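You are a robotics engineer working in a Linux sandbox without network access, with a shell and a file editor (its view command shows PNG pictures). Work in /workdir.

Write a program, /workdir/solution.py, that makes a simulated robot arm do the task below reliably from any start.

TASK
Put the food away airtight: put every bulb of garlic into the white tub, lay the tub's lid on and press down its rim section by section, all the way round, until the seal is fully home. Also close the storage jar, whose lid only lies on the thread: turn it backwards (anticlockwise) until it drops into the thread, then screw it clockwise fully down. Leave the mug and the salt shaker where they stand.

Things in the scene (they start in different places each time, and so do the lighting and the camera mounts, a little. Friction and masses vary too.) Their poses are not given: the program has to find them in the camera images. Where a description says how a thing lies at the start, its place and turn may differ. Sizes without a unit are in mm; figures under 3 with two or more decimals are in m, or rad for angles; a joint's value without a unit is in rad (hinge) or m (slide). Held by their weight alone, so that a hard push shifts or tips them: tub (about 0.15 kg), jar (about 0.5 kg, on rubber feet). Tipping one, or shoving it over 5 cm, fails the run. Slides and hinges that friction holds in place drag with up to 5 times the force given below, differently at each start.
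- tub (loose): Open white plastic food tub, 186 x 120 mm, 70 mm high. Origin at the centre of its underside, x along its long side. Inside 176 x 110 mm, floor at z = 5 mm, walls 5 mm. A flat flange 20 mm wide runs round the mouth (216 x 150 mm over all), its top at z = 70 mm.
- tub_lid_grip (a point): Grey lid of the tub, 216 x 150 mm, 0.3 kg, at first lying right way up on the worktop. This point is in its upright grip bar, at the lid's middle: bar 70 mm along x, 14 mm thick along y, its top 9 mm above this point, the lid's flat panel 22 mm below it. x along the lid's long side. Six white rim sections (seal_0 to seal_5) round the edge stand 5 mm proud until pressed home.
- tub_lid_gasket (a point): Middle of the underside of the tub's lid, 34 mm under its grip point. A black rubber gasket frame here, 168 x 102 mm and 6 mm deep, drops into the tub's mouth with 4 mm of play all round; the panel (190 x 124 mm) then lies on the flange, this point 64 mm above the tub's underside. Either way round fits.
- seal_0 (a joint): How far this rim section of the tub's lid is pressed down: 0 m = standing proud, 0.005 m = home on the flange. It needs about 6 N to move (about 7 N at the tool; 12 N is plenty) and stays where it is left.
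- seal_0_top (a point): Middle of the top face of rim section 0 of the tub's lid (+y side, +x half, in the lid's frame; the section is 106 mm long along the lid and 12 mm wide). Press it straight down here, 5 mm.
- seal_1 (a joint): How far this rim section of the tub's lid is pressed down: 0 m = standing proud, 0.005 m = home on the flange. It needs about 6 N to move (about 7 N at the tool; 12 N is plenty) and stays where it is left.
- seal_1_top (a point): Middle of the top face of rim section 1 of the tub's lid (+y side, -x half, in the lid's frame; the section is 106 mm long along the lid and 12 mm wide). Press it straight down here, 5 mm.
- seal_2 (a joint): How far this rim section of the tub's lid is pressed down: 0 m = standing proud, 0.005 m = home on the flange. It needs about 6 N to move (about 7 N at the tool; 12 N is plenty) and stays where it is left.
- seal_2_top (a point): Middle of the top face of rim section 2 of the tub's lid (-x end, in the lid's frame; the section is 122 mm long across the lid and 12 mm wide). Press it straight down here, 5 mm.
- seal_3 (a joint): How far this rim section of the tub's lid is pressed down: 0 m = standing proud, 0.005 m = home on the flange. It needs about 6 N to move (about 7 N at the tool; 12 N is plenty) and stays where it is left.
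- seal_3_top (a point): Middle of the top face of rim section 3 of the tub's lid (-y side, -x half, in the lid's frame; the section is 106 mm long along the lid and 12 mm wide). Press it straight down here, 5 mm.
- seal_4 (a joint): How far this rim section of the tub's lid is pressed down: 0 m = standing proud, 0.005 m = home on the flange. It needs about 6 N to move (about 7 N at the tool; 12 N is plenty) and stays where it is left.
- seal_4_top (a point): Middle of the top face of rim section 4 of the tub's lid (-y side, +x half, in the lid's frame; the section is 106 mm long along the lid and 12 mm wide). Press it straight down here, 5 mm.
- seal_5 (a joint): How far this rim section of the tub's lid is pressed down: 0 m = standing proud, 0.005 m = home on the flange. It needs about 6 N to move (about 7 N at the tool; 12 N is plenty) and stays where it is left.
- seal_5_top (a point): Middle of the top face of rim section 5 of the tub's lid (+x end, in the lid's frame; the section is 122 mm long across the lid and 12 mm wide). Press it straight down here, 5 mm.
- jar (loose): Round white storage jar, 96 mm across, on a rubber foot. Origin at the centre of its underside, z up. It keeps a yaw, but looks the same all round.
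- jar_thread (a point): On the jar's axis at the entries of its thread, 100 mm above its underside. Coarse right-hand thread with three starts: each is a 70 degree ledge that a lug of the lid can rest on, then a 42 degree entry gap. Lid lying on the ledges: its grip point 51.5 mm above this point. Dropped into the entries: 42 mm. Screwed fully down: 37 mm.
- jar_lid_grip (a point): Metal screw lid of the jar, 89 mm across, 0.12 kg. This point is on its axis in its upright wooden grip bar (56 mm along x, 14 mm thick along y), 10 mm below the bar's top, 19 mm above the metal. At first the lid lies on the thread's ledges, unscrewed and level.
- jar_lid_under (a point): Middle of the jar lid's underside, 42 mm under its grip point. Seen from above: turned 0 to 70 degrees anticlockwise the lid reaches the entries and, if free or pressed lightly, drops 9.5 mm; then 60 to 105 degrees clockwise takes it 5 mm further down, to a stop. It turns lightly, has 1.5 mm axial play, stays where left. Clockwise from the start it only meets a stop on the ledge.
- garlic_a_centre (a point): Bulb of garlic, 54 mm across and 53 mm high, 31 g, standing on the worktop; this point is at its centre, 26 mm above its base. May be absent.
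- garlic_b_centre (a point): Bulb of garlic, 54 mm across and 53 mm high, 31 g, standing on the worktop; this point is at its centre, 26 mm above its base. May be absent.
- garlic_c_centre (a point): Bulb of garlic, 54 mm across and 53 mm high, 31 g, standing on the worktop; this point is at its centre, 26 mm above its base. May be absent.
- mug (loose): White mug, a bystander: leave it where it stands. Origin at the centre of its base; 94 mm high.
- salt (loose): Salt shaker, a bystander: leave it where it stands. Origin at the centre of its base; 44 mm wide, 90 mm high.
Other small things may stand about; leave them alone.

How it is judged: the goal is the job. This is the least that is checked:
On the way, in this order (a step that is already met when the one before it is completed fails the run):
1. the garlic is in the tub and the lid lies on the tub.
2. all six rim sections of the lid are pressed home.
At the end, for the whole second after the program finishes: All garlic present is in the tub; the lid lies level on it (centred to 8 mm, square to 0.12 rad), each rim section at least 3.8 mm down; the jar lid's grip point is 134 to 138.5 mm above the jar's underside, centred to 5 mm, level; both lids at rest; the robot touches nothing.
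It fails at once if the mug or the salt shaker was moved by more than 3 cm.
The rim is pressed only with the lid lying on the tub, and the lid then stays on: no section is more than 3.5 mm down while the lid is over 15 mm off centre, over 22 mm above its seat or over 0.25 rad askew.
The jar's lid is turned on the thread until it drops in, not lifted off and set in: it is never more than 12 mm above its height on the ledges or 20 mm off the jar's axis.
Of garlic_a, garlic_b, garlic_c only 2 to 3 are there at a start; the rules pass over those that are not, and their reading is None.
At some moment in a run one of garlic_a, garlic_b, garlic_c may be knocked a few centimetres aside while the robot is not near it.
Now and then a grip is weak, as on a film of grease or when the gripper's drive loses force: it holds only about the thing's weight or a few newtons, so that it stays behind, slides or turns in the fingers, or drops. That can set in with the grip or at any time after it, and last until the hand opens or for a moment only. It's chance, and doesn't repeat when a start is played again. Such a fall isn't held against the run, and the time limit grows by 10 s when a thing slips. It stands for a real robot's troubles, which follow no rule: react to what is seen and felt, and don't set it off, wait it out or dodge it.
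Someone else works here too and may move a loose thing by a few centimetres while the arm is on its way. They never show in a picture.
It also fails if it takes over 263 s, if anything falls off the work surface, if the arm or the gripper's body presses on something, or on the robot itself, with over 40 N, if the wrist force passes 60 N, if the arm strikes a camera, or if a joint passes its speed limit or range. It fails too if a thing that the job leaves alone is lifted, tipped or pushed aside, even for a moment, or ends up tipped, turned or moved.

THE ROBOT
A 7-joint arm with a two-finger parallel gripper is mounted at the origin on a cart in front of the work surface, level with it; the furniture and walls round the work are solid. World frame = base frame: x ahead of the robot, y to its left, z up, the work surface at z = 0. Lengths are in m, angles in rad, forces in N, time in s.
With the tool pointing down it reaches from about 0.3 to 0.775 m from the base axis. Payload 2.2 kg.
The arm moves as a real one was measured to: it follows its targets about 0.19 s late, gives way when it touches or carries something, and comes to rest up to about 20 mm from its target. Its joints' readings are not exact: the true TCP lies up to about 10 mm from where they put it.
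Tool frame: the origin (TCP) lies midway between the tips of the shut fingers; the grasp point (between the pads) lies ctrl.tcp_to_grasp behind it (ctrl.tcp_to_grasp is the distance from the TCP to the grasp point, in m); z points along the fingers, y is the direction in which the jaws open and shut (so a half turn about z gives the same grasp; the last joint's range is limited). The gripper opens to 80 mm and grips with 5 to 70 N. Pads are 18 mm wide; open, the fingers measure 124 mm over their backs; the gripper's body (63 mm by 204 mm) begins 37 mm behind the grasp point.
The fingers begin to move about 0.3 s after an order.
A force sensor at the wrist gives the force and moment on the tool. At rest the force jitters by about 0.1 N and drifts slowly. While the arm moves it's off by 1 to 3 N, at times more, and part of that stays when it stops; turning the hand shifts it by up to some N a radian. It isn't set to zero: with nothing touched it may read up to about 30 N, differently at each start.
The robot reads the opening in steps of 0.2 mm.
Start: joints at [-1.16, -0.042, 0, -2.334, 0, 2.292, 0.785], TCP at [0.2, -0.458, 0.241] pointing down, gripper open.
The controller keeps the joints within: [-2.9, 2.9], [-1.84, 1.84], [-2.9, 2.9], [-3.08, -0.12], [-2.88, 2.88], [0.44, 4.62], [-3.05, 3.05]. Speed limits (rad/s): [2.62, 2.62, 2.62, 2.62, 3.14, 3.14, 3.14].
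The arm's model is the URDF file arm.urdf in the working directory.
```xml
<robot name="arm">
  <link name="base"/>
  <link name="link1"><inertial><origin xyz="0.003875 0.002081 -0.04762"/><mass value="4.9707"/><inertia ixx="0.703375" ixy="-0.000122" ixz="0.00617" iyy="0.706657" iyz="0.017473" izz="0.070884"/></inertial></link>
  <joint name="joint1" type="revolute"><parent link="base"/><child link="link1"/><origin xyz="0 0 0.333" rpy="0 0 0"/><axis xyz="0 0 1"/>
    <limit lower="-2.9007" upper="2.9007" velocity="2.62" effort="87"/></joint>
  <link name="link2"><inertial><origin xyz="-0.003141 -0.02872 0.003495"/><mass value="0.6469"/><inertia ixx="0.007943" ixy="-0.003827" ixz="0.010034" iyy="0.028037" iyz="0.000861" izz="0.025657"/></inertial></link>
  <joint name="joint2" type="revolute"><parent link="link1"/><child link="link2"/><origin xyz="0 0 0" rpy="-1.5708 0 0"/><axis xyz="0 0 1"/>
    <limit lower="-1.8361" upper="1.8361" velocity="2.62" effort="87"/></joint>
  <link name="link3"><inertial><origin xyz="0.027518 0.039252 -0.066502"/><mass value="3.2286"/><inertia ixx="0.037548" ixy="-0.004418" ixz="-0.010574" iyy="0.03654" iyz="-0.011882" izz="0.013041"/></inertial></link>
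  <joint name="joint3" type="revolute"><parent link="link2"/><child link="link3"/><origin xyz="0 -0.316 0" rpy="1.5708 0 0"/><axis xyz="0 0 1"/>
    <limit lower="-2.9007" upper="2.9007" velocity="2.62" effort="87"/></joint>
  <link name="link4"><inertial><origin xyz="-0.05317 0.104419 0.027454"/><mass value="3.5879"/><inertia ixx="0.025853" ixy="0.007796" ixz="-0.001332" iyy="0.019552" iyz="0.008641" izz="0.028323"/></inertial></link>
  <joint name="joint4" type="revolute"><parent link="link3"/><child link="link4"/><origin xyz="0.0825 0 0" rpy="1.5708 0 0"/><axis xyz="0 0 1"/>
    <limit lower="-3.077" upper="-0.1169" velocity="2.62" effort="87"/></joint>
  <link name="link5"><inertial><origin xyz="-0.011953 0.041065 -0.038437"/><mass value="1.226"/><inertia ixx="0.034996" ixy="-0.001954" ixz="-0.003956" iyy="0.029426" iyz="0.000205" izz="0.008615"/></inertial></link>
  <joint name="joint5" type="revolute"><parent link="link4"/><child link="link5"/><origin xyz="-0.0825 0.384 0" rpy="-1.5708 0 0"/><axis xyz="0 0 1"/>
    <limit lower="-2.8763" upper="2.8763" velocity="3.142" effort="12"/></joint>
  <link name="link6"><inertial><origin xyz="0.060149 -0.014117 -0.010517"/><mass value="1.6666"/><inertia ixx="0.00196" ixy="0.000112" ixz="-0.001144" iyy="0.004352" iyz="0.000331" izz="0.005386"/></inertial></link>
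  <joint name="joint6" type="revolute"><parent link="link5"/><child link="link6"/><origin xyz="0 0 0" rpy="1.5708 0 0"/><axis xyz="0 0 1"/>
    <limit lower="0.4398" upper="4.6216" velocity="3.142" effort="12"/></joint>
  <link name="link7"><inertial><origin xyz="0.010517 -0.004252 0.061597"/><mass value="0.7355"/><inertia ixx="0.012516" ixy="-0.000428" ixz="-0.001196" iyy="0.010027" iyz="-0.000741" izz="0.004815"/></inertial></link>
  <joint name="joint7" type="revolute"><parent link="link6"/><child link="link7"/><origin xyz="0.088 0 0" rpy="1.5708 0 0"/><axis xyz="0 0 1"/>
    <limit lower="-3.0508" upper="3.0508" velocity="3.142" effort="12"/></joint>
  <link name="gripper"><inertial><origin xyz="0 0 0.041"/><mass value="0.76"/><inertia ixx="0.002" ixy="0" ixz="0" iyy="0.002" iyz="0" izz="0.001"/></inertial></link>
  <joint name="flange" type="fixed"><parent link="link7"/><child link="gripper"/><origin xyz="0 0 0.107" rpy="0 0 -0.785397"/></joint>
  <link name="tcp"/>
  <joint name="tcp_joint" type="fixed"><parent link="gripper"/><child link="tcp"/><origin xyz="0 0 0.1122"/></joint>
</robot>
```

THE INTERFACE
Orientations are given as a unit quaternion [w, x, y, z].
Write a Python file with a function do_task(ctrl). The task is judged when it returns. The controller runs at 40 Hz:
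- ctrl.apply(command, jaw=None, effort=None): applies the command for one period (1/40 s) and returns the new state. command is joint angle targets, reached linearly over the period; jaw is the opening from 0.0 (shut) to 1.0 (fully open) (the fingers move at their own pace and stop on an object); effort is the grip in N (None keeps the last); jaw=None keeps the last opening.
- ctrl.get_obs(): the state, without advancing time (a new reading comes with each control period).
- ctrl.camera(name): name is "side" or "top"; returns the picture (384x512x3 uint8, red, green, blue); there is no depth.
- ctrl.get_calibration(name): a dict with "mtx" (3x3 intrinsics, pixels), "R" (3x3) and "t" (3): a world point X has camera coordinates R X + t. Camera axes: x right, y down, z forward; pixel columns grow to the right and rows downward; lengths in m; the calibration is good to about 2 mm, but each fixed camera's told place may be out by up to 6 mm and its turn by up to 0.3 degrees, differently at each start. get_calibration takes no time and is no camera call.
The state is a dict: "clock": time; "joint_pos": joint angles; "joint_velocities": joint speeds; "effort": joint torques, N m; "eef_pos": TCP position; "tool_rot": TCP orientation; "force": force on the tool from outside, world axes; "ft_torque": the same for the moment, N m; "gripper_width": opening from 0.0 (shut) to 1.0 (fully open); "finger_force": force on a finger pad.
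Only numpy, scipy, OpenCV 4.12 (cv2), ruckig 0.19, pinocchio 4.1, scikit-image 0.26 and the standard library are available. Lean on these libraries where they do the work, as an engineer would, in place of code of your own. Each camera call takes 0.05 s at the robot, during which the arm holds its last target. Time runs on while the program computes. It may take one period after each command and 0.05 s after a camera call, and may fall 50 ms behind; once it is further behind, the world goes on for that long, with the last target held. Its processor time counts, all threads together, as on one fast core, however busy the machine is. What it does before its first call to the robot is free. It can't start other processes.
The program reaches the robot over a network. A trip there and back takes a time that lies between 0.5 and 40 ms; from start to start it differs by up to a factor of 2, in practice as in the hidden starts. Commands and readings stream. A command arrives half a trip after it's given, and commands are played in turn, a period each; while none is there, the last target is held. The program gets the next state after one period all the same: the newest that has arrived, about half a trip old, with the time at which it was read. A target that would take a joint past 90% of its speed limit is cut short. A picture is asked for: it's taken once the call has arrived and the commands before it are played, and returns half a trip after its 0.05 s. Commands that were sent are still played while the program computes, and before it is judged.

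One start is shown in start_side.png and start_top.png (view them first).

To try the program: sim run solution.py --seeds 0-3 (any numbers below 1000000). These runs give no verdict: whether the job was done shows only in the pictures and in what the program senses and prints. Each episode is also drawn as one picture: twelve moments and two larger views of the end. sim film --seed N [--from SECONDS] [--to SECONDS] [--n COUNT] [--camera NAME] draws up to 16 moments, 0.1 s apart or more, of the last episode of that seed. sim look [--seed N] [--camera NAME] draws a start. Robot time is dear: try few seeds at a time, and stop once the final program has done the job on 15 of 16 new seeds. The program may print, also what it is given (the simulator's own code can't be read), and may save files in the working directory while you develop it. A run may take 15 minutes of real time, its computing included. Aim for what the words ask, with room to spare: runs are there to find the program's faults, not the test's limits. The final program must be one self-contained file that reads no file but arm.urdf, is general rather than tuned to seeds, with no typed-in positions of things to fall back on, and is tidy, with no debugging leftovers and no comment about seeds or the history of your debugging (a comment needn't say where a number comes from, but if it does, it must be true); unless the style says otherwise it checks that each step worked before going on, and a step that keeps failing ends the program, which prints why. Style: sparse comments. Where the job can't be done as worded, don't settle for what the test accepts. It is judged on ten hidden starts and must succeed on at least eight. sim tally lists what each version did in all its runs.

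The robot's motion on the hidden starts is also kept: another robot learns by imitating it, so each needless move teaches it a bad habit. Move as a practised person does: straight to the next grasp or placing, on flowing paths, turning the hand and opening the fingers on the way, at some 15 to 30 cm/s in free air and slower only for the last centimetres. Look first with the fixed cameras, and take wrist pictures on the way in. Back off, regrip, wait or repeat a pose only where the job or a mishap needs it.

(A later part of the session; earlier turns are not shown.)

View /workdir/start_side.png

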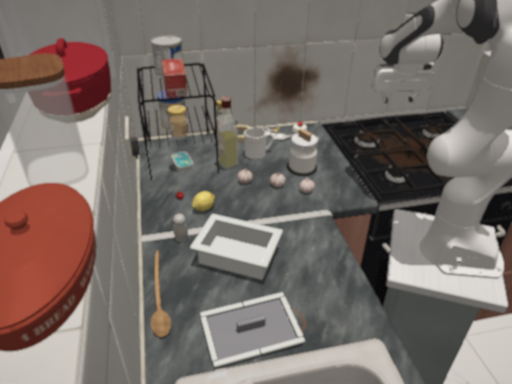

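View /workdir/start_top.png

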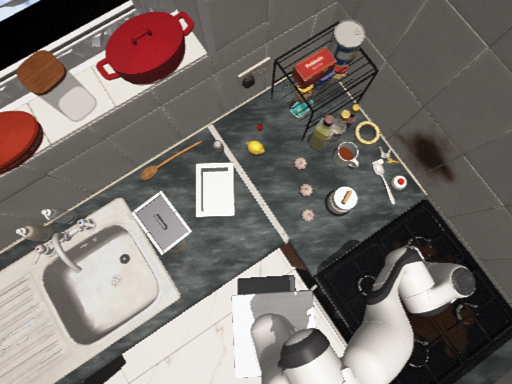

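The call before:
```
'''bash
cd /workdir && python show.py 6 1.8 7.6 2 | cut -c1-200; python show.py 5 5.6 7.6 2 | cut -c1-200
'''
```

```text
1.83 [ 450.7 -303.8  225.9] e [0.4 2.1 0.6] yaw -0.785 -0.779 tilt [-0.9  0.6] F [-0.2  0.1  1.3] M [ 3.3 -2.0 -6.3] w42.0 ff0 push None
1.97 [ 459.0 -300.3  207.9] e [ 2.6  2.0 -1.8] yaw -0.772 -0.777 tilt [-3.9  2.6] F [ 1.1  0.2 -1.1] M [ 0.8 -7.5 -0.6] w42.0 ff0 push None
2.02 [ 459.1 -300.5  200.3] e [ 2.2  1.4 -3.2] yaw -0.772 -0.777 tilt [-4.8  3.1] F [ 0.7  0.4 -2.0] M [-4.0  1.9 -1.4] w42.0 ff0 push None
2.07 [ 458.3 -301.0  193.4] e [ 1.1  0.8 -3.6] yaw -0.773 -0.777 tilt [-6.2  3.9] F [-0.1 -0.3 -1.4] M [-3.4  5.4 -0.9] w42.0 ff0 push None
2.12 [ 457.4 -301.4  187.0] e [ 0.3  0.3 -2.9] yaw -0.775 -0.777 tilt [-5.9  3.7] F [-0.2 -0.4 -0.9] M [-6.6  8.8 -1.2] w42.0 ff0 push None
2.17 [ 456.8 -301.7  180.6] e [-0.4  0.0 -1.9] yaw -0.776 -0.777 tilt [-5.1  3.1] F [ 0.5 -0.3 -1.0] M [-7.9  7.7 -1.6] w42.0 ff0 push None
2.22 [ 456.4 -301.7  174.1] e [-0.8  0.0 -0.9] yaw -0.776 -0.777 tilt [-4.2  2.6] F [ 0.9 -0.3 -1.7] M [-7.1  8.4 -1.4] w42.0 ff0 push None
2.27 [ 456.2 -301.6  167.6] e [-1.0  0.2  0.1] yaw -0.776 -0.777 tilt [-3.3  2.0] F [ 0.4  0.4 -1.0] M [-3.7  7.1 -0.5] w42.0 ff0 push None
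2.32 [ 456.0 -301.5  160.9] e [-1.2  0.3  0.8] yaw -0.776 -0.777 tilt [-2.6  1.5] F [ 0.5 -0.1 -0.6] M [-5.4  7.1 -0.7] w42.0 ff0 push None
2.37 [ 455.9 -301.4  154.2] e [-1.3  0.4  1.0] yaw -0.776 -0.777 tilt [-2.3  1.3] F [-0.8  0.5 -1.6] M [-6.2  7.5 -1.4] w42.0 ff0 push None
2.42 [ 455.8 -301.3  148.2] e [-1.4  0.4  0.7] yaw -0.776 -0.777 tilt [-2.3  1.3] F [ 0.8  0.4 -1.9] M [-3.2  6.9 -1.8] w42.0 ff0 push None
2.47 [ 455.8 -301.3  143.5] e [-1.4  0.4  0.1] yaw -0.776 -0.777 tilt [-2.6  1.5] F [-0.1  0.1 -1.2] M [-4.7  8.1 -2.0] w42.0 ff0 push None
2.52 [ 455.9 -301.4  140.5] e [-1.2  0.3 -0.2] yaw -0.776 -0.777 tilt [-2.7  1.5] F [ 0.9 -0.8 -1.2] M [-4.6  7.6 -1.3] w42.0 ff0 push None
2.57 [ 456.1 -301.5  138.6] e [-1.1  0.2 -0.4] yaw -0.776 -0.777 tilt [-2.4  1.3] F [ 0.7 -0.1 -0.5] M [-4.1  5.8 -0.7] w42.0 ff0 push None
2.62 [ 456.3 -301.7  137.2] e [-0.9  0.1 -0.3] yaw -0.776 -0.777 tilt [-2.0  1.0] F [ 0.2 -0.3 -0.0] M [-6.6  7.2 -1.6] w42.0 ff0 push None
2.67 [ 456.4 -301.8  135.8] e [-0.7 -0.0 -0.1] yaw -0.776 -0.777 tilt [-1.6  0.8] F [ 0.5  0.0 -0.5] M [-4.5  5.5 -1.8] w42.0 ff0 push None
2.72 [ 456.6 -301.8  134.4] e [-0.6 -0.1  0.0] yaw -0.776 -0.777 tilt [-1.3  0.6] F [ 0.6 -0.0 -0.9] M [-4.1  6.7 -1.3] w42.0 ff0 push None
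2.77 [ 456.6 -301.9  133.0] e [-0.5 -0.2  0.1] yaw -0.776 -0.777 tilt [-1.3  0.6] F [ 0.1 -0.1 -0.8] M [-5.8  7.3 -1.3] w42.0 ff0 push None
2.82 [ 456.7 -301.9  131.6] e [-0.4 -0.2  0.1] yaw -0.776 -0.777 tilt [-1.3  0.6] F [ 0.1 -0.6 -0.2] M [-4.5  5.8 -1.0] w42.0 ff0 push None
2.87 [ 456.8 -302.0  130.1] e [-0.4 -0.2  0.1] yaw -0.776 -0.777 tilt [-1.3  0.6] F [-0.2 -0.4 -0.7] M [-4.1  6.7 -0.5] w42.0 ff0 push None
2.92 [ 456.8 -302.0  128.5] e [-0.3 -0.3  0.1] yaw -0.776 -0.777 tilt [-1.3  0.6] F [ 0.0 -0.3 -1.3] M [-5.2  7.6 -2.2] w42.0 ff0 push None
2.97 [ 456.9 -302.1  127.0] e [-0.3 -0.3  0.1] yaw -0.776 -0.777 tilt [-1.4  0.6] F [-0.1 -0.4 -1.0] M [-4.1  6.7 -0.6] w42.0 ff0 push None
3.02 [ 456.9 -302.1  125.4] e [-0.2 -0.3  0.0] yaw -0.776 -0.777 tilt [-1.4  0.6] F [-0.0 -0.2 -0.8] M [-5.2  6.2 -2.4] w42.0 ff0 push None
3.07 [ 457.0 -302.1  123.9] e [-0.2 -0.4 -0.0] yaw -0.776 -0.777 tilt [-1.4  0.6] F [ 0.5  0.1 -0.4] M [-5.0  5.7 -1.4] w42.0 ff0 push None
3.12 [ 457.0 -302.1  122.4] e [-0.1 -0.4 -0.0] yaw -0.776 -0.777 tilt [-1.3  0.6] F [-1.7 -0.1  5.1] M [-26.0  66.1  -2.1] w42.0 ff3 push None
3.17 [ 457.3 -302.3  123.1] e [ 0.1 -0.6  2.1] yaw -0.776 -0.777 tilt [-0.3 -0.1] F [-1.0  0.4  4.7] M [-6.8 44.7 -4.0] w42.0 ff2 push 3.0
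3.30 [ 456.8 -302.8  123.6] e [-0.3 -1.1  0.6] yaw -0.776 -0.777 tilt [ 2.0 -1.6] F [ 0.4  0.1 -0.6] M [0.4 4.3 0.2] w42.0 ff0 push 3.0
3.35 [ 456.8 -302.9  124.5] e [-0.4 -1.1  1.4] yaw -0.776 -0.777 tilt [ 3.2 -2.4] F [ 0.3  0.1 -0.6] M [-5.9  7.4 -1.5] w42.0 ff0 push 3.0
3.40 [ 456.6 -302.8  125.0] e [-0.6 -1.0  1.7] yaw -0.776 -0.777 tilt [ 3.0 -2.2] F [ 0.3 -0.1  0.6] M [-5.3  3.0 -1.2] w42.0 ff0 push 3.0
3.45 [ 456.4 -302.5  124.4] e [-0.8 -0.8  0.4] yaw -0.776 -0.777 tilt [ 1.7 -1.4] F [ 0.5 -0.3  0.3] M [-7.7 -0.9 -1.8] w42.0 ff0 push 3.0
3.50 [ 456.0 -302.2  123.2] e [-1.1 -0.4 -1.7] yaw -0.776 -0.777 tilt [-0.1 -0.2] F [-1.1 -1.3  5.0] M [-48.9  53.5  -0.1] w41.3 ff4 push 3.0
3.55 [ 456.0 -302.5  123.1] e [-1.2 -0.7 -1.7] yaw -0.777 -0.777 tilt [-0.4 -0.2] F [-3.9 -3.2  5.2] M [-75.2 111.2  -3.8] w38.1 ff3 push 3.0
3.60 [ 455.5 -303.8  123.4] e [-1.6 -2.1 -0.5] yaw -0.780 -0.777 tilt [-0.1 -1.1] F [-6.5 -2.7  9.1] M [-75.1 174.5  -7.6] w33.6 ff5 push 3.0
3.65 [ 454.5 -305.5  123.6] e [-2.7 -3.8  0.6] yaw -0.783 -0.777 tilt [-0.6 -2.0] F [-7.5 -3.2  9.3] M [-79.9 187.5  -6.7] w29.0 ff5 push 3.0
3.70 [ 453.2 -306.4  123.8] e [-4.0 -4.7  0.6] yaw -0.785 -0.777 tilt [-3.2 -1.1] F [-0.9 -2.0  0.1] M [-32.7  22.1   3.0] w24.0 ff0 push 3.0
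3.75 [ 453.5 -305.5  123.5] e [-3.7 -3.8  0.0] yaw -0.784 -0.777 tilt [-4.0  0.0] F [-0.7 -1.3 -0.4] M [-23.7  23.0  -1.2] w19.0 ff0 push 3.0
3.80 [ 454.5 -303.8  123.5] e [-2.6 -2.1 -0.2] yaw -0.781 -0.777 tilt [-3.7  0.9] F [ 0.3 -1.3  0.4] M [-34.8   5.3   2.1] w14.1 ff9 push 3.0
3.85 [ 455.4 -302.6  123.5] e [-1.8 -0.9 -0.2] yaw -0.778 -0.777 tilt [-3.2  1.2] F [-1.8 -2.6  1.6] M [-76.8  58.9  -1.5] w13.8 ff35 push 3.0
3.90 [ 455.7 -302.7  123.5] e [-1.5 -1.0 -0.1] yaw -0.778 -0.776 tilt [-2.2  0.5] F [-2.4 -3.5  2.1] M [-82.9  70.8  -2.6] w13.8 ff35 push 3.0
3.95 [ 455.6 -302.9  123.3] e [-1.6 -1.1 -0.2] yaw -0.778 -0.772 tilt [-2.1  0.4] F [-2.5 -3.4  2.9] M [-78.0  75.6  -2.3] w13.8 ff35 push 3.0
4.00 [ 455.6 -302.9  123.3] e [-1.6 -1.2 -0.2] yaw -0.778 -0.760 tilt [-2.1  0.3] F [-2.4 -3.2  2.8] M [-74.8  73.2  -2.2] w13.8 ff35 push 3.0
4.05 [ 455.6 -302.9  123.3] e [-1.6 -1.2 -0.0] yaw -0.777 -0.737 tilt [-2.1  0.3] F [-2.4 -3.2  2.7] M [-73.9  74.3  -7.0] w13.8 ff35 push 3.0
4.10 [ 455.6 -302.9  123.3] e [-1.6 -1.2  0.0] yaw -0.769 -0.705 tilt [-2.1  0.3] F [-2.0 -3.7  2.7] M [-77.8  62.8 -12.0] w13.8 ff35 push 3.0
4.15 [ 455.6 -302.9  123.3] e [-1.6 -1.2  0.0] yaw -0.750 -0.667 tilt [-2.0  0.3] F [-1.1 -2.9  2.1] M [-71.8  56.2 -12.4] w13.8 ff35 push 3.0
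4.20 [ 455.6 -302.9  123.3] e [-1.6 -1.2  0.0] yaw -0.719 -0.628 tilt [-2.0  0.3] F [-1.2 -3.1  2.0] M [-78.0  53.4 -10.0] w13.8 ff35 push 3.0
4.25 [ 455.6 -302.9  123.3] e [-1.5 -1.2 -0.0] yaw -0.681 -0.588 tilt [-1.9  0.2] F [-1.2 -2.8  3.2] M [-73.8  59.8 -11.9] w13.8 ff35 push 3.0
4.30 [ 455.7 -303.0  123.4] e [-1.4 -1.3  0.0] yaw -0.640 -0.548 tilt [-1.4 -0.1] F [-2.0 -2.8  3.1] M [-83.1  55.7 -11.2] w13.8 ff35 push 3.0
4.35 [ 455.8 -303.1  123.4] e [-1.3 -1.3  0.1] yaw -0.600 -0.508 tilt [-1.0 -0.4] F [-1.1 -2.2  2.6] M [-72.0  43.8 -11.1] w13.8 ff35 push 3.0
4.40 [ 455.9 -303.1  123.4] e [-1.3 -1.4  0.1] yaw -0.559 -0.468 tilt [-0.7 -0.6] F [-0.7 -2.6  2.1] M [-79.8  37.7 -10.7] w13.8 ff35 push 3.0
4.45 [ 455.9 -303.1  123.4] e [-1.3 -1.4  0.0] yaw -0.519 -0.428 tilt [-0.7 -0.6] F [-0.7 -2.3  2.4] M [-75.5  35.6 -11.1] w13.8 ff35 push 3.0
4.50 [ 455.9 -303.1  123.4] e [-1.3 -1.4  0.0] yaw -0.479 -0.388 tilt [-0.7 -0.6] F [-0.8 -3.8  2.4] M [-74.8  31.6 -11.9] w13.8 ff35 push 3.0
4.55 [ 455.9 -303.1  123.4] e [-1.2 -1.4  0.0] yaw -0.439 -0.348 tilt [-0.6 -0.6] F [-1.6 -3.6  2.5] M [-80.2  31.8 -12.4] w13.8 ff35 push 3.0
4.60 [ 455.9 -303.1  123.5] e [-1.2 -1.4  0.0] yaw -0.399 -0.308 tilt [-0.6 -0.6] F [ 0.1 -3.1  2.3] M [-58.4   1.8 -16.4] w13.8 ff35 push 3.0
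4.65 [ 456.1 -302.9  123.5] e [-1.0 -1.2  0.1] yaw -0.359 -0.268 tilt [-0.5 -0.6] F [-1.3 -1.8  3.0] M [-39.5  31.7 -22.4] w13.8 ff35 push 3.0
4.70 [ 456.3 -302.7  123.5] e [-0.9 -0.9  0.0] yaw -0.320 -0.228 tilt [-0.4 -0.4] F [-1.3 -1.6  3.4] M [-34.3  35.2 -23.9] w13.8 ff35 push 3.0
4.75 [ 456.5 -302.4  123.5] e [-0.7 -0.6  0.0] yaw -0.281 -0.228 tilt [-0.3 -0.3] F [-0.9 -1.6  3.0] M [-32.7  35.4 -24.3] w13.8 ff35 push 3.0
4.80 [ 456.6 -302.2  123.5] e [-0.5 -0.4 -0.0] yaw -0.241 -0.228 tilt [-0.2 -0.2] F [-0.3 -1.3  3.3] M [-30.1  33.7 -24.4] w13.8 ff35 push 3.0
4.85 [ 456.7 -302.1  123.5] e [-0.5 -0.4  0.0] yaw -0.217 -0.228 tilt [-0.2 -0.2] F [-0.7 -0.8  3.0] M [-22.2  25.6 -16.7] w13.8 ff35 push 3.0
4.90 [ 456.7 -302.1  123.5] e [-0.5 -0.4 -0.0] yaw -0.217 -0.228 tilt [-0.2 -0.2] F [-0.7 -1.2  2.9] M [-30.8  26.7 -23.2] w13.8 ff35 push 3.0
4.95 [ 456.7 -302.1  123.5] e [-0.5 -0.4  0.0] yaw -0.217 -0.233 tilt [-0.2 -0.2] F [-0.8 -1.2  2.9] M [-29.5  26.7 -22.0] w13.8 ff35 push 3.0
5.00 [ 456.7 -302.1  123.5] e [-0.5 -0.4 -0.0] yaw -0.222 -0.244 tilt [-0.2 -0.2] F [-0.3 -1.4  2.8] M [-36.2  20.4  -9.7] w13.8 ff35 push 3.0
5.05 [ 456.7 -302.1  123.5] e [-0.5 -0.4 -0.0] yaw -0.229 -0.267 tilt [-0.2 -0.2] F [-0.5 -1.5  3.1] M [-33.1  15.1  -0.4] w13.8 ff35 push 3.0
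5.10 [ 456.7 -302.1  123.5] e [-0.5 -0.4 -0.0] yaw -0.240 -0.301 tilt [-0.2 -0.2] F [ 0.2 -1.5  2.7] M [-26.3  12.8   4.9] w13.8 ff35 push 3.0
5.15 [ 456.7 -302.1  123.5] e [-0.5 -0.4  0.0] yaw -0.262 -0.342 tilt [-0.2 -0.2] F [ 0.1 -1.0  2.4] M [-26.4  13.3   5.8] w13.8 ff35 push 3.0
5.20 [ 456.7 -302.1  123.5] e [-0.5 -0.4  0.0] yaw -0.295 -0.387 tilt [-0.2 -0.2] F [-0.6 -1.3  2.3] M [-27.4  14.1   3.8] w13.8 ff35 push 3.0
5.25 [ 456.7 -302.1  123.5] e [-0.5 -0.4 -0.0] yaw -0.335 -0.432 tilt [-0.2 -0.2] F [-0.7 -1.2  1.9] M [-25.8  14.1   3.6] w13.8 ff35 push 3.0
5.30 [ 456.7 -302.1  123.5] e [-0.5 -0.4 -0.0] yaw -0.379 -0.477 tilt [-0.2 -0.2] F [ 0.0 -0.9  1.7] M [-25.4  14.5   1.9] w13.8 ff35 push 3.0
5.35 [ 456.7 -302.1  123.5] e [-0.5 -0.4 -0.0] yaw -0.425 -0.522 tilt [-0.2 -0.2] F [ 0.6 -1.0  1.7] M [-23.5  13.8   1.7] w13.8 ff35 push 3.0
5.40 [ 456.7 -302.1  123.4] e [-0.5 -0.3 -0.1] yaw -0.469 -0.567 tilt [-0.3 -0.1] F [ 0.5 -1.6  2.7] M [-24.9  14.4   2.3] w13.8 ff35 push 3.0
5.45 [ 456.6 -302.1  123.3] e [-0.5 -0.3 -0.2] yaw -0.514 -0.612 tilt [-0.4 -0.0] F [ 1.0 -0.8  2.9] M [-15.7   4.3   1.9] w13.8 ff35 push 3.0
5.50 [ 456.6 -302.0  123.3] e [-0.5 -0.3 -0.2] yaw -0.559 -0.657 tilt [-0.5  0.1] F [ 1.1 -1.1  5.0] M [-23.2   4.8   5.2] w13.8 ff35 push 3.0
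5.55 [ 456.7 -302.0  123.3] e [-0.4 -0.2 -0.1] yaw -0.604 -0.702 tilt [-0.4  0.0] F [ 0.9 -1.0  5.0] M [-17.4  -1.7   5.4] w13.8 ff35 push 3.0
5.60 [ 456.8 -301.9  123.3] e [-0.4 -0.1  0.0] yaw -0.649 -0.747 tilt [-0.4  0.1] F [ 0.5 -1.0  3.8] M [-15.3  -1.4   5.2] w13.8 ff35 push 3.0
5.65 [ 456.9 -301.7  123.3] e [-0.2  0.0  0.0] yaw -0.694 -0.792 tilt [-0.3  0.1] F [0.8 0.0 3.6] M [-15.1  -2.9   5.3] w13.8 ff35 push 3.0
5.70 [ 457.0 -301.6  123.3] e [-0.2  0.2  0.0] yaw -0.739 -0.837 tilt [-0.3  0.2] F [ 0.5 -0.1  3.5] M [-13.3  -4.5   4.8] w13.8 ff35 push 3.0
5.75 [ 457.1 -301.4  123.3] e [-0.1  0.3 -0.0] yaw -0.784 -0.882 tilt [-0.3  0.2] F [ 0.4 -0.3  3.3] M [-10.7  -8.9   4.7] w13.8 ff35 push 3.0
5.80 [ 457.2 -301.3  123.3] e [0.0 0.4 0.0] yaw -0.829 -0.927 tilt [-0.3  0.2] F [ 0.7 -0.5  2.8] M [ -8.1 -16.4   6.0] w13.8 ff35 push 3.0
5.85 [ 457.2 -301.2  123.3] e [ 0.1  0.5 -0.0] yaw -0.874 -0.972 tilt [-0.3  0.2] F [ 1.2 -0.5  1.8] M [ -0.3 -23.8   5.4] w13.8 ff35 push 3.0
5.90 [ 457.4 -301.0  123.3] e [ 0.2  0.7 -0.0] yaw -0.919 -1.017 tilt [-0.2  0.3] F [2.0 0.3 0.5] M [  2.3 -26.8   4.6] w13.8 ff35 push 3.0
5.95 [ 457.4 -300.8  123.2] e [ 0.3  1.0 -0.1] yaw -0.964 -1.062 tilt [-0.4  0.5] F [2.3 0.7 1.1] M [  9.1 -34.7   2.7] w13.8 ff35 push 3.0
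6.00 [ 457.5 -300.5  122.8] e [ 0.3  1.2 -0.5] yaw -1.010 -1.107 tilt [-0.7  0.9] F [2.5 0.5 1.7] M [ 10.4 -40.3   6.1] w13.8 ff35 push 3.0
6.05 [ 457.8 -300.5  122.5] e [ 0.6  1.3 -0.7] yaw -1.055 -1.152 tilt [-0.1  0.6] F [ 2.1 -0.0  3.2] M [  7.5 -28.2   7.0] w13.8 ff35 push 3.0
6.10 [ 457.9 -300.5  122.2] e [ 0.7  1.2 -0.8] yaw -1.100 -1.197 tilt [0.5 0.2] F [ 1.5 -0.7  2.3] M [ -1.7 -37.0   5.9] w13.8 ff35 push 3.0
6.15 [ 458.0 -300.6  121.9] e [ 0.9  1.1 -0.8] yaw -1.145 -1.242 tilt [ 1.1 -0.2] F [1.7 0.2 4.8] M [ 14.9 -22.9   9.7] w13.8 ff35 push 3.0
6.20 [ 458.0 -300.6  121.8] e [ 0.9  1.1 -0.6] yaw -1.190 -1.287 tilt [ 1.2 -0.2] F [ 2.2 -0.0  1.8] M [ -0.7 -48.8   8.9] w13.8 ff35 push 3.0
6.25 [ 458.0 -300.6  121.6] e [ 0.8  1.1 -0.4] yaw -1.235 -1.332 tilt [ 0.9 -0.0] F [ 3.3 -0.0  1.9] M [  1.5 -60.8   8.2] w13.8 ff35 push 3.0
6.30 [ 457.9 -300.6  121.4] e [ 0.8  1.2 -0.4] yaw -1.280 -1.377 tilt [0.6 0.2] F [ 3.7 -0.4  0.9] M [  1.1 -69.7  11.1] w13.8 ff35 push 3.0
6.35 [ 457.9 -300.5  121.3] e [ 0.7  1.2 -0.5] yaw -1.325 -1.422 tilt [0.3 0.4] F [ 3.3 -0.4  1.4] M [-10.8 -65.4  12.1] w13.8 ff35 push 3.0
6.40 [ 457.8 -300.5  120.9] e [ 0.7  1.3 -0.6] yaw -1.370 -1.467 tilt [-0.2  0.7] F [ 4.1 -0.0  2.3] M [ -2.6 -85.5  15.3] w13.8 ff35 push 3.0
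6.45 [ 458.0 -300.6  120.7] e [ 0.8  1.2 -0.7] yaw -1.415 -1.512 tilt [-0.0  0.6] F [ 3.8 -0.8  0.9] M [ -0.8 -76.3  14.7] w13.8 ff35 push 3.0
6.50 [ 458.3 -300.7  120.3] e [ 1.2  1.0 -0.8] yaw -1.460 -1.557 tilt [ 1.2 -0.2] F [3.1 0.8 4.6] M [ 28.5 -53.3  19.8] w13.8 ff35 push 3.0
6.55 [ 458.4 -300.6  120.1] e [ 1.3  1.1 -0.7] yaw -1.505 -1.602 tilt [ 1.3 -0.3] F [ 3.7 -0.3  2.8] M [ 25.9 -69.3  18.9] w13.8 ff35 push 3.0
6.60 [ 458.5 -300.5  120.0] e [ 1.4  1.2 -0.6] yaw -1.550 -1.647 tilt [ 1.4 -0.4] F [ 4.2 -1.0  1.5] M [ 16.7 -78.9  17.2] w13.8 ff35 push 3.0
6.65 [ 458.5 -300.4  119.7] e [ 1.4  1.3 -0.5] yaw -1.595 -1.692 tilt [ 1.2 -0.2] F [ 4.0 -0.9  1.4] M [ -0.6 -91.1  20.6] w13.8 ff35 push 3.0
6.70 [ 458.5 -300.4  119.6] e [ 1.4  1.3 -0.5] yaw -1.640 -1.737 tilt [ 1.1 -0.2] F [ 3.3 -0.9  0.1] M [-16.9 -62.1  19.9] w13.8 ff35 push 3.0
6.75 [ 458.4 -300.3  119.3] e [ 1.2  1.4 -0.5] yaw -1.686 -1.782 tilt [0.6 0.2] F [ 5.0 -0.9  1.9] M [-22.8 -88.4  22.8] w13.8 ff35 push 3.0
6.80 [ 458.3 -300.3  117.8] e [ 1.2  1.4 -1.9] yaw -1.731 -1.782 tilt [0.3 0.4] F [ 5.0 -1.7  2.8] M [-26.0 -83.6  23.4] w13.8 ff35 push None
6.85 [ 458.5 -300.4  117.4] e [ 1.3  1.4 -2.1] yaw -1.776 -1.782 tilt [0.8 0.0] F [ 4.2 -0.2  4.9] M [  8.2 -76.4  28.1] w13.8 ff35 push None
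6.90 [ 458.6 -300.4  117.4] e [ 1.5  1.3 -0.8] yaw -1.805 -1.782 tilt [ 1.4 -0.3] F [ 4.3 -0.7  1.4] M [ 14.6 -83.2  14.2] w13.8 ff35 push None
6.95 [ 458.8 -300.5  117.7] e [ 1.6  1.3 -0.5] yaw -1.805 -1.782 tilt [ 1.9 -0.6] F [ 3.6 -0.0 -0.6] M [ 14.1 -58.5  20.1] w13.8 ff35 push None
7.00 [ 458.8 -300.5  117.7] e [ 1.7  1.3 -0.5] yaw -1.805 -1.782 tilt [ 2.0 -0.7] F [ 3.7 -0.2 -0.9] M [ 12.7 -63.0  18.2] w13.8 ff35 push None
7.05 [ 458.8 -300.5  117.7] e [ 1.7  1.3 -0.4] yaw -1.798 -1.782 tilt [ 2.0 -0.7] F [ 3.7 -0.3 -0.5] M [  3.7 -64.1  16.9] w13.8 ff35 push None
7.10 [ 458.8 -300.5  117.7] e [ 1.7  1.3 -0.4] yaw -1.792 -1.782 tilt [ 2.0 -0.7] F [ 2.3 -1.1 -0.8] M [-19.4 -25.3  24.2] w14.1 ff1 push None
7.15 [ 458.5 -300.5  117.6] e [ 1.3  1.3 -0.6] yaw -1.787 -1.782 tilt [ 0.9 -0.1] F [ 1.2 -0.9 -0.6] M [-6.0  1.8 21.8] w17.1 ff0 push None
7.20 [ 458.3 -300.5  117.5] e [ 1.1  1.3 -0.6] yaw -1.785 -1.782 tilt [0.0 0.4] F [ 0.9 -0.8 -0.5] M [-4.3  8.9 21.4] w21.4 ff0 push None
7.25 [ 458.1 -300.5  117.5] e [ 0.9  1.3 -0.7] yaw -1.785 -1.782 tilt [-0.7  0.8] F [ 0.8 -0.8 -0.5] M [-5.3  7.9 21.2] w26.2 ff0 push None
7.30 [ 458.0 -300.5  117.5] e [ 0.8  1.2 -0.7] yaw -1.785 -1.782 tilt [-0.8  0.8] F [ 1.0 -0.9 -0.2] M [-6.7  2.5 20.1] w31.0 ff0 push None
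7.35 [ 458.0 -300.5  117.5] e [ 0.8  1.2 -0.9] yaw -1.785 -1.782 tilt [-0.7  0.8] F [ 1.0 -0.7 -0.8] M [-6.0  1.2 20.5] w35.9 ff0 push None
7.40 [ 458.0 -300.5  118.2] e [ 0.8  1.2 -1.4] yaw -1.785 -1.782 tilt [-0.8  0.8] F [ 1.5 -0.6 -1.0] M [-7.4 -0.6 20.2] w40.9 ff0 push None
7.45 [ 457.9 -300.4  120.0] e [ 0.7  1.3 -2.2] yaw -1.785 -1.782 tilt [-1.1  1.0] F [ 1.2 -0.6 -1.6] M [-7.5 -1.8 20.6] w45.9 ff0 push None
7.50 [ 457.7 -300.4  123.7] e [ 0.6  1.4 -2.9] yaw -1.785 -1.782 tilt [-1.3  1.1] F [ 1.3 -1.3 -2.9] M [-6.8  0.2 20.6] w50.9 ff0 push None
7.55 [ 457.7 -300.3  129.6] e [ 0.5  1.4 -3.2] yaw -1.785 -1.782 tilt [-1.4  1.2] F [ 0.5 -1.3 -2.7] M [-6.2  0.3 19.6] w55.8 ff0 push None
7.60 [ 457.9 -300.5  137.1] e [ 0.7  1.3 -2.9] yaw -1.785 -1.783 tilt [-1.0  0.9] F [ 0.6 -1.3 -2.0] M [-6.7  0.1 20.2] w60.8 ff0 push None
5.61 [ 461.9 -326.9  123.3] e [ 0.8 -0.4  0.1] yaw 1.253 1.159 tilt [ 1.8 -1.2] F [ 2.2 -1.5 -0.1] M [-34.6 -49.1   8.7] w13.8 ff35 push 3.0
5.66 [ 461.9 -327.0  123.3] e [ 0.9 -0.4  0.1] yaw 1.207 1.114 tilt [ 1.9 -1.3] F [ 1.1 -1.4  0.3] M [-23.8 -48.7   8.4] w13.8 ff35 push 3.0
5.71 [ 461.9 -327.0  123.2] e [ 0.9 -0.4 -0.0] yaw 1.162 1.069 tilt [ 1.8 -1.3] F [ 2.1 -1.1  2.2] M [-27.0 -60.0   9.2] w13.8 ff35 push 3.0
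5.76 [ 461.9 -326.9  123.2] e [ 0.9 -0.4 -0.1] yaw 1.117 1.024 tilt [ 1.8 -1.3] F [ 1.7 -1.1  1.7] M [-30.1 -59.9   9.7] w13.8 ff35 push 3.0
5.81 [ 461.9 -326.9  123.1] e [ 0.9 -0.4 -0.1] yaw 1.072 0.979 tilt [ 1.8 -1.2] F [ 1.8 -1.9  2.8] M [-35.6 -58.5  10.0] w13.8 ff35 push 3.0
5.86 [ 461.9 -326.9  123.1] e [ 0.9 -0.4 -0.0] yaw 1.027 0.934 tilt [ 1.8 -1.3] F [ 1.6 -2.2  2.7] M [-37.8 -54.3   8.3] w13.8 ff35 push 3.0
5.91 [ 461.9 -326.9  123.1] e [ 0.8 -0.4 -0.0] yaw 0.982 0.889 tilt [ 1.8 -1.3] F [ 0.8 -1.9  2.1] M [-43.5 -50.4   8.2] w13.8 ff35 push 3.0
5.96 [ 461.9 -326.9  123.1] e [ 0.8 -0.4 -0.0] yaw 0.937 0.844 tilt [ 1.7 -1.2] F [ 1.0 -1.9  1.4] M [-37.1 -50.8   6.5] w13.8 ff35 push 3.0
6.01 [ 461.7 -326.8  122.9] e [ 0.7 -0.3 -0.2] yaw 0.892 0.799 tilt [ 1.4 -1.0] F [ 1.2 -2.2  1.4] M [-31.7 -47.4   8.1] w13.8 ff35 push 3.0
6.06 [ 461.6 -326.8  122.9] e [ 0.6 -0.3 -0.2] yaw 0.847 0.754 tilt [ 1.3 -0.9] F [ 1.3 -1.8  0.8] M [-33.7 -48.9   5.6] w13.8 ff35 push 3.0
6.11 [ 461.5 -326.7  122.7] e [ 0.5 -0.2 -0.4] yaw 0.801 0.709 tilt [ 0.9 -0.6] F [ 1.0 -1.3  0.4] M [-36.4 -43.3   4.4] w13.8 ff35 push 3.0
6.16 [ 461.4 -326.6  122.4] e [ 0.4 -0.1 -0.5] yaw 0.756 0.664 tilt [ 0.5 -0.3] F [ 1.3 -2.0  1.8] M [-48.1 -45.7   4.1] w13.8 ff35 push 3.0
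6.21 [ 461.3 -326.5  122.0] e [ 0.3 -0.0 -0.9] yaw 0.711 0.619 tilt [-0.0  0.0] F [ 0.9 -2.6  1.0] M [-56.4 -43.1   2.1] w13.8 ff35 push 3.0
6.26 [ 461.5 -326.7  121.8] e [ 0.4 -0.2 -0.8] yaw 0.666 0.574 tilt [ 0.7 -0.5] F [-0.0 -1.6  3.0] M [-39.6 -30.9   4.6] w13.8 ff35 push 3.0
6.31 [ 461.5 -326.7  121.7] e [ 0.4 -0.2 -0.5] yaw 0.621 0.529 tilt [ 0.7 -0.5] F [-0.2 -2.0  1.3] M [-48.7 -41.8   4.3] w13.8 ff35 push 3.0
6.36 [ 461.5 -326.7  121.5] e [ 0.4 -0.2 -0.4] yaw 0.576 0.484 tilt [ 0.8 -0.6] F [ 1.8 -2.3  1.0] M [-55.3 -55.5   1.0] w13.8 ff35 push 3.0
6.41 [ 461.4 -326.7  121.3] e [ 0.3 -0.2 -0.5] yaw 0.531 0.439 tilt [ 0.5 -0.4] F [ 0.9 -2.2  1.7] M [-42.1 -41.3   2.2] w13.8 ff35 push 3.0
6.46 [ 461.3 -326.6  121.2] e [ 0.3 -0.1 -0.5] yaw 0.486 0.394 tilt [ 0.3 -0.3] F [ 1.0 -2.2  1.6] M [-46.7 -43.7   0.7] w13.8 ff35 push 3.0
6.51 [ 461.3 -326.6  120.9] e [ 0.3 -0.1 -0.5] yaw 0.441 0.349 tilt [ 0.3 -0.3] F [ 1.3 -2.8  2.2] M [-49.9 -39.1   0.1] w13.8 ff35 push 3.0
6.56 [ 461.4 -326.8  120.5] e [ 0.4 -0.2 -0.8] yaw 0.396 0.304 tilt [ 0.6 -0.5] F [ 1.0 -3.3  1.6] M [-56.6 -44.2  -1.9] w13.8 ff35 push 3.0
6.61 [ 461.5 -326.9  120.1] e [ 0.5 -0.4 -0.9] yaw 0.351 0.259 tilt [ 1.2 -0.9] F [ 0.7 -1.1  4.4] M [-36.1 -48.8   2.9] w13.8 ff35 push 3.0
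6.66 [ 461.6 -326.9  120.2] e [ 0.5 -0.4 -0.6] yaw 0.307 0.214 tilt [ 1.5 -1.2] F [ 2.2 -1.8  3.8] M [-54.5 -53.8  -1.8] w13.8 ff35 push 3.0
6.71 [ 461.5 -326.9  120.0] e [ 0.5 -0.4 -0.3] yaw 0.261 0.169 tilt [ 1.4 -1.1] F [ 0.4 -2.2  2.5] M [-62.2 -48.5  -7.1] w13.8 ff35 push 3.0
6.76 [ 461.4 -326.8  119.8] e [ 0.4 -0.3 -0.3] yaw 0.216 0.124 tilt [ 1.0 -0.8] F [-0.2 -3.0  1.8] M [-50.1 -38.1  -3.9] w13.8 ff35 push 3.0
6.81 [ 461.3 -326.8  119.8] e [ 0.3 -0.3 -0.4] yaw 0.171 0.079 tilt [ 0.9 -0.8] F [-0.1 -1.9  2.0] M [-58.9 -37.9  -5.6] w13.8 ff35 push 3.0
6.86 [ 461.2 -326.8  119.7] e [ 0.2 -0.3 -0.3] yaw 0.126 0.034 tilt [ 0.7 -0.7] F [ 0.4 -1.0  0.7] M [-57.0 -28.6  -7.7] w13.8 ff35 push 3.0
6.91 [ 461.1 -326.8  119.4] e [ 0.0 -0.3 -0.4] yaw 0.081 -0.011 tilt [ 0.2 -0.4] F [ 0.5 -1.7  1.4] M [-63.2 -39.2  -8.8] w13.8 ff35 push 3.0
6.96 [ 460.9 -326.8  118.8] e [-0.1 -0.2 -0.9] yaw 0.035 -0.056 tilt [-0.5  0.1] F [ 0.1 -2.0  2.1] M [-62.5 -29.1 -13.3] w13.8 ff35 push 3.0
7.01 [ 461.1 -326.9  118.6] e [ 0.1 -0.4 -0.9] yaw -0.009 -0.101 tilt [ 0.4 -0.6] F [ 0.0 -1.6  4.7] M [-55.6 -24.8  -6.6] w13.8 ff35 push 3.0
7.06 [ 461.2 -327.1  118.6] e [ 0.2 -0.6 -0.6] yaw -0.054 -0.146 tilt [ 1.1 -1.2] F [-0.4 -2.0  3.7] M [-70.1 -27.6 -12.8] w13.8 ff35 push 3.0
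7.11 [ 461.1 -327.4  118.1] e [ 0.1 -0.9 -0.6] yaw -0.100 -0.191 tilt [ 1.2 -1.3] F [ 0.4 -2.6  3.3] M [-71.1 -65.5 -10.3] w13.8 ff35 push 3.0
7.16 [ 461.1 -327.4  118.1] e [ 0.0 -0.9 -0.5] yaw -0.144 -0.236 tilt [ 1.2 -1.3] F [-0.8 -1.7  5.2] M [-64.9 -37.5  -8.4] w13.8 ff35 push 3.0
7.21 [ 461.1 -327.4  118.1] e [ 0.0 -0.9 -0.3] yaw -0.188 -0.281 tilt [ 1.2 -1.3] F [-1.3 -1.2  5.5] M [-65.4 -26.3  -9.9] w13.8 ff35 push 3.0
7.26 [ 461.0 -327.4  118.1] e [ 0.0 -0.9  0.0] yaw -0.233 -0.326 tilt [ 1.2 -1.3] F [-1.2 -2.2  6.2] M [-56.0  -8.2  -9.2] w13.8 ff35 push 3.0
7.31 [ 461.0 -327.4  118.1] e [ 0.0 -0.9  0.0] yaw -0.277 -0.371 tilt [ 1.2 -1.3] F [-1.1 -0.7  5.7] M [-40.7 -23.7  -7.7] w13.8 ff35 push 3.0
7.36 [ 461.0 -327.4  118.1] e [ 0.0 -0.9  0.0] yaw -0.322 -0.416 tilt [ 1.2 -1.4] F [-0.9 -0.2  5.7] M [-36.1 -20.1 -10.0] w13.8 ff35 push 3.0
7.41 [ 461.0 -327.4  118.0] e [ 0.0 -0.9 -0.1] yaw -0.367 -0.416 tilt [ 1.2 -1.4] F [-0.8 -1.0  6.0] M [-28.7 -24.7 -11.1] w13.8 ff35 push None
7.46 [ 461.1 -327.4  118.1] e [ 0.0 -0.9 -0.0] yaw -0.412 -0.416 tilt [ 1.3 -1.4] F [-0.6 -0.3  5.5] M [-14.3 -13.4 -11.6] w13.8 ff35 push None
7.51 [ 461.2 -327.5  118.4] e [ 0.1 -1.0  0.4] yaw -0.433 -0.416 tilt [ 1.8 -1.7] F [-0.9  0.4  2.0] M [-18.3  -4.0 -28.1] w13.8 ff35 push None
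7.56 [ 461.3 -327.6  118.7] e [ 0.2 -1.0  0.7] yaw -0.433 -0.416 tilt [ 2.2 -2.0] F [-1.4  0.2  0.7] M [-21.0  11.2 -21.3] w13.8 ff35 push None
```

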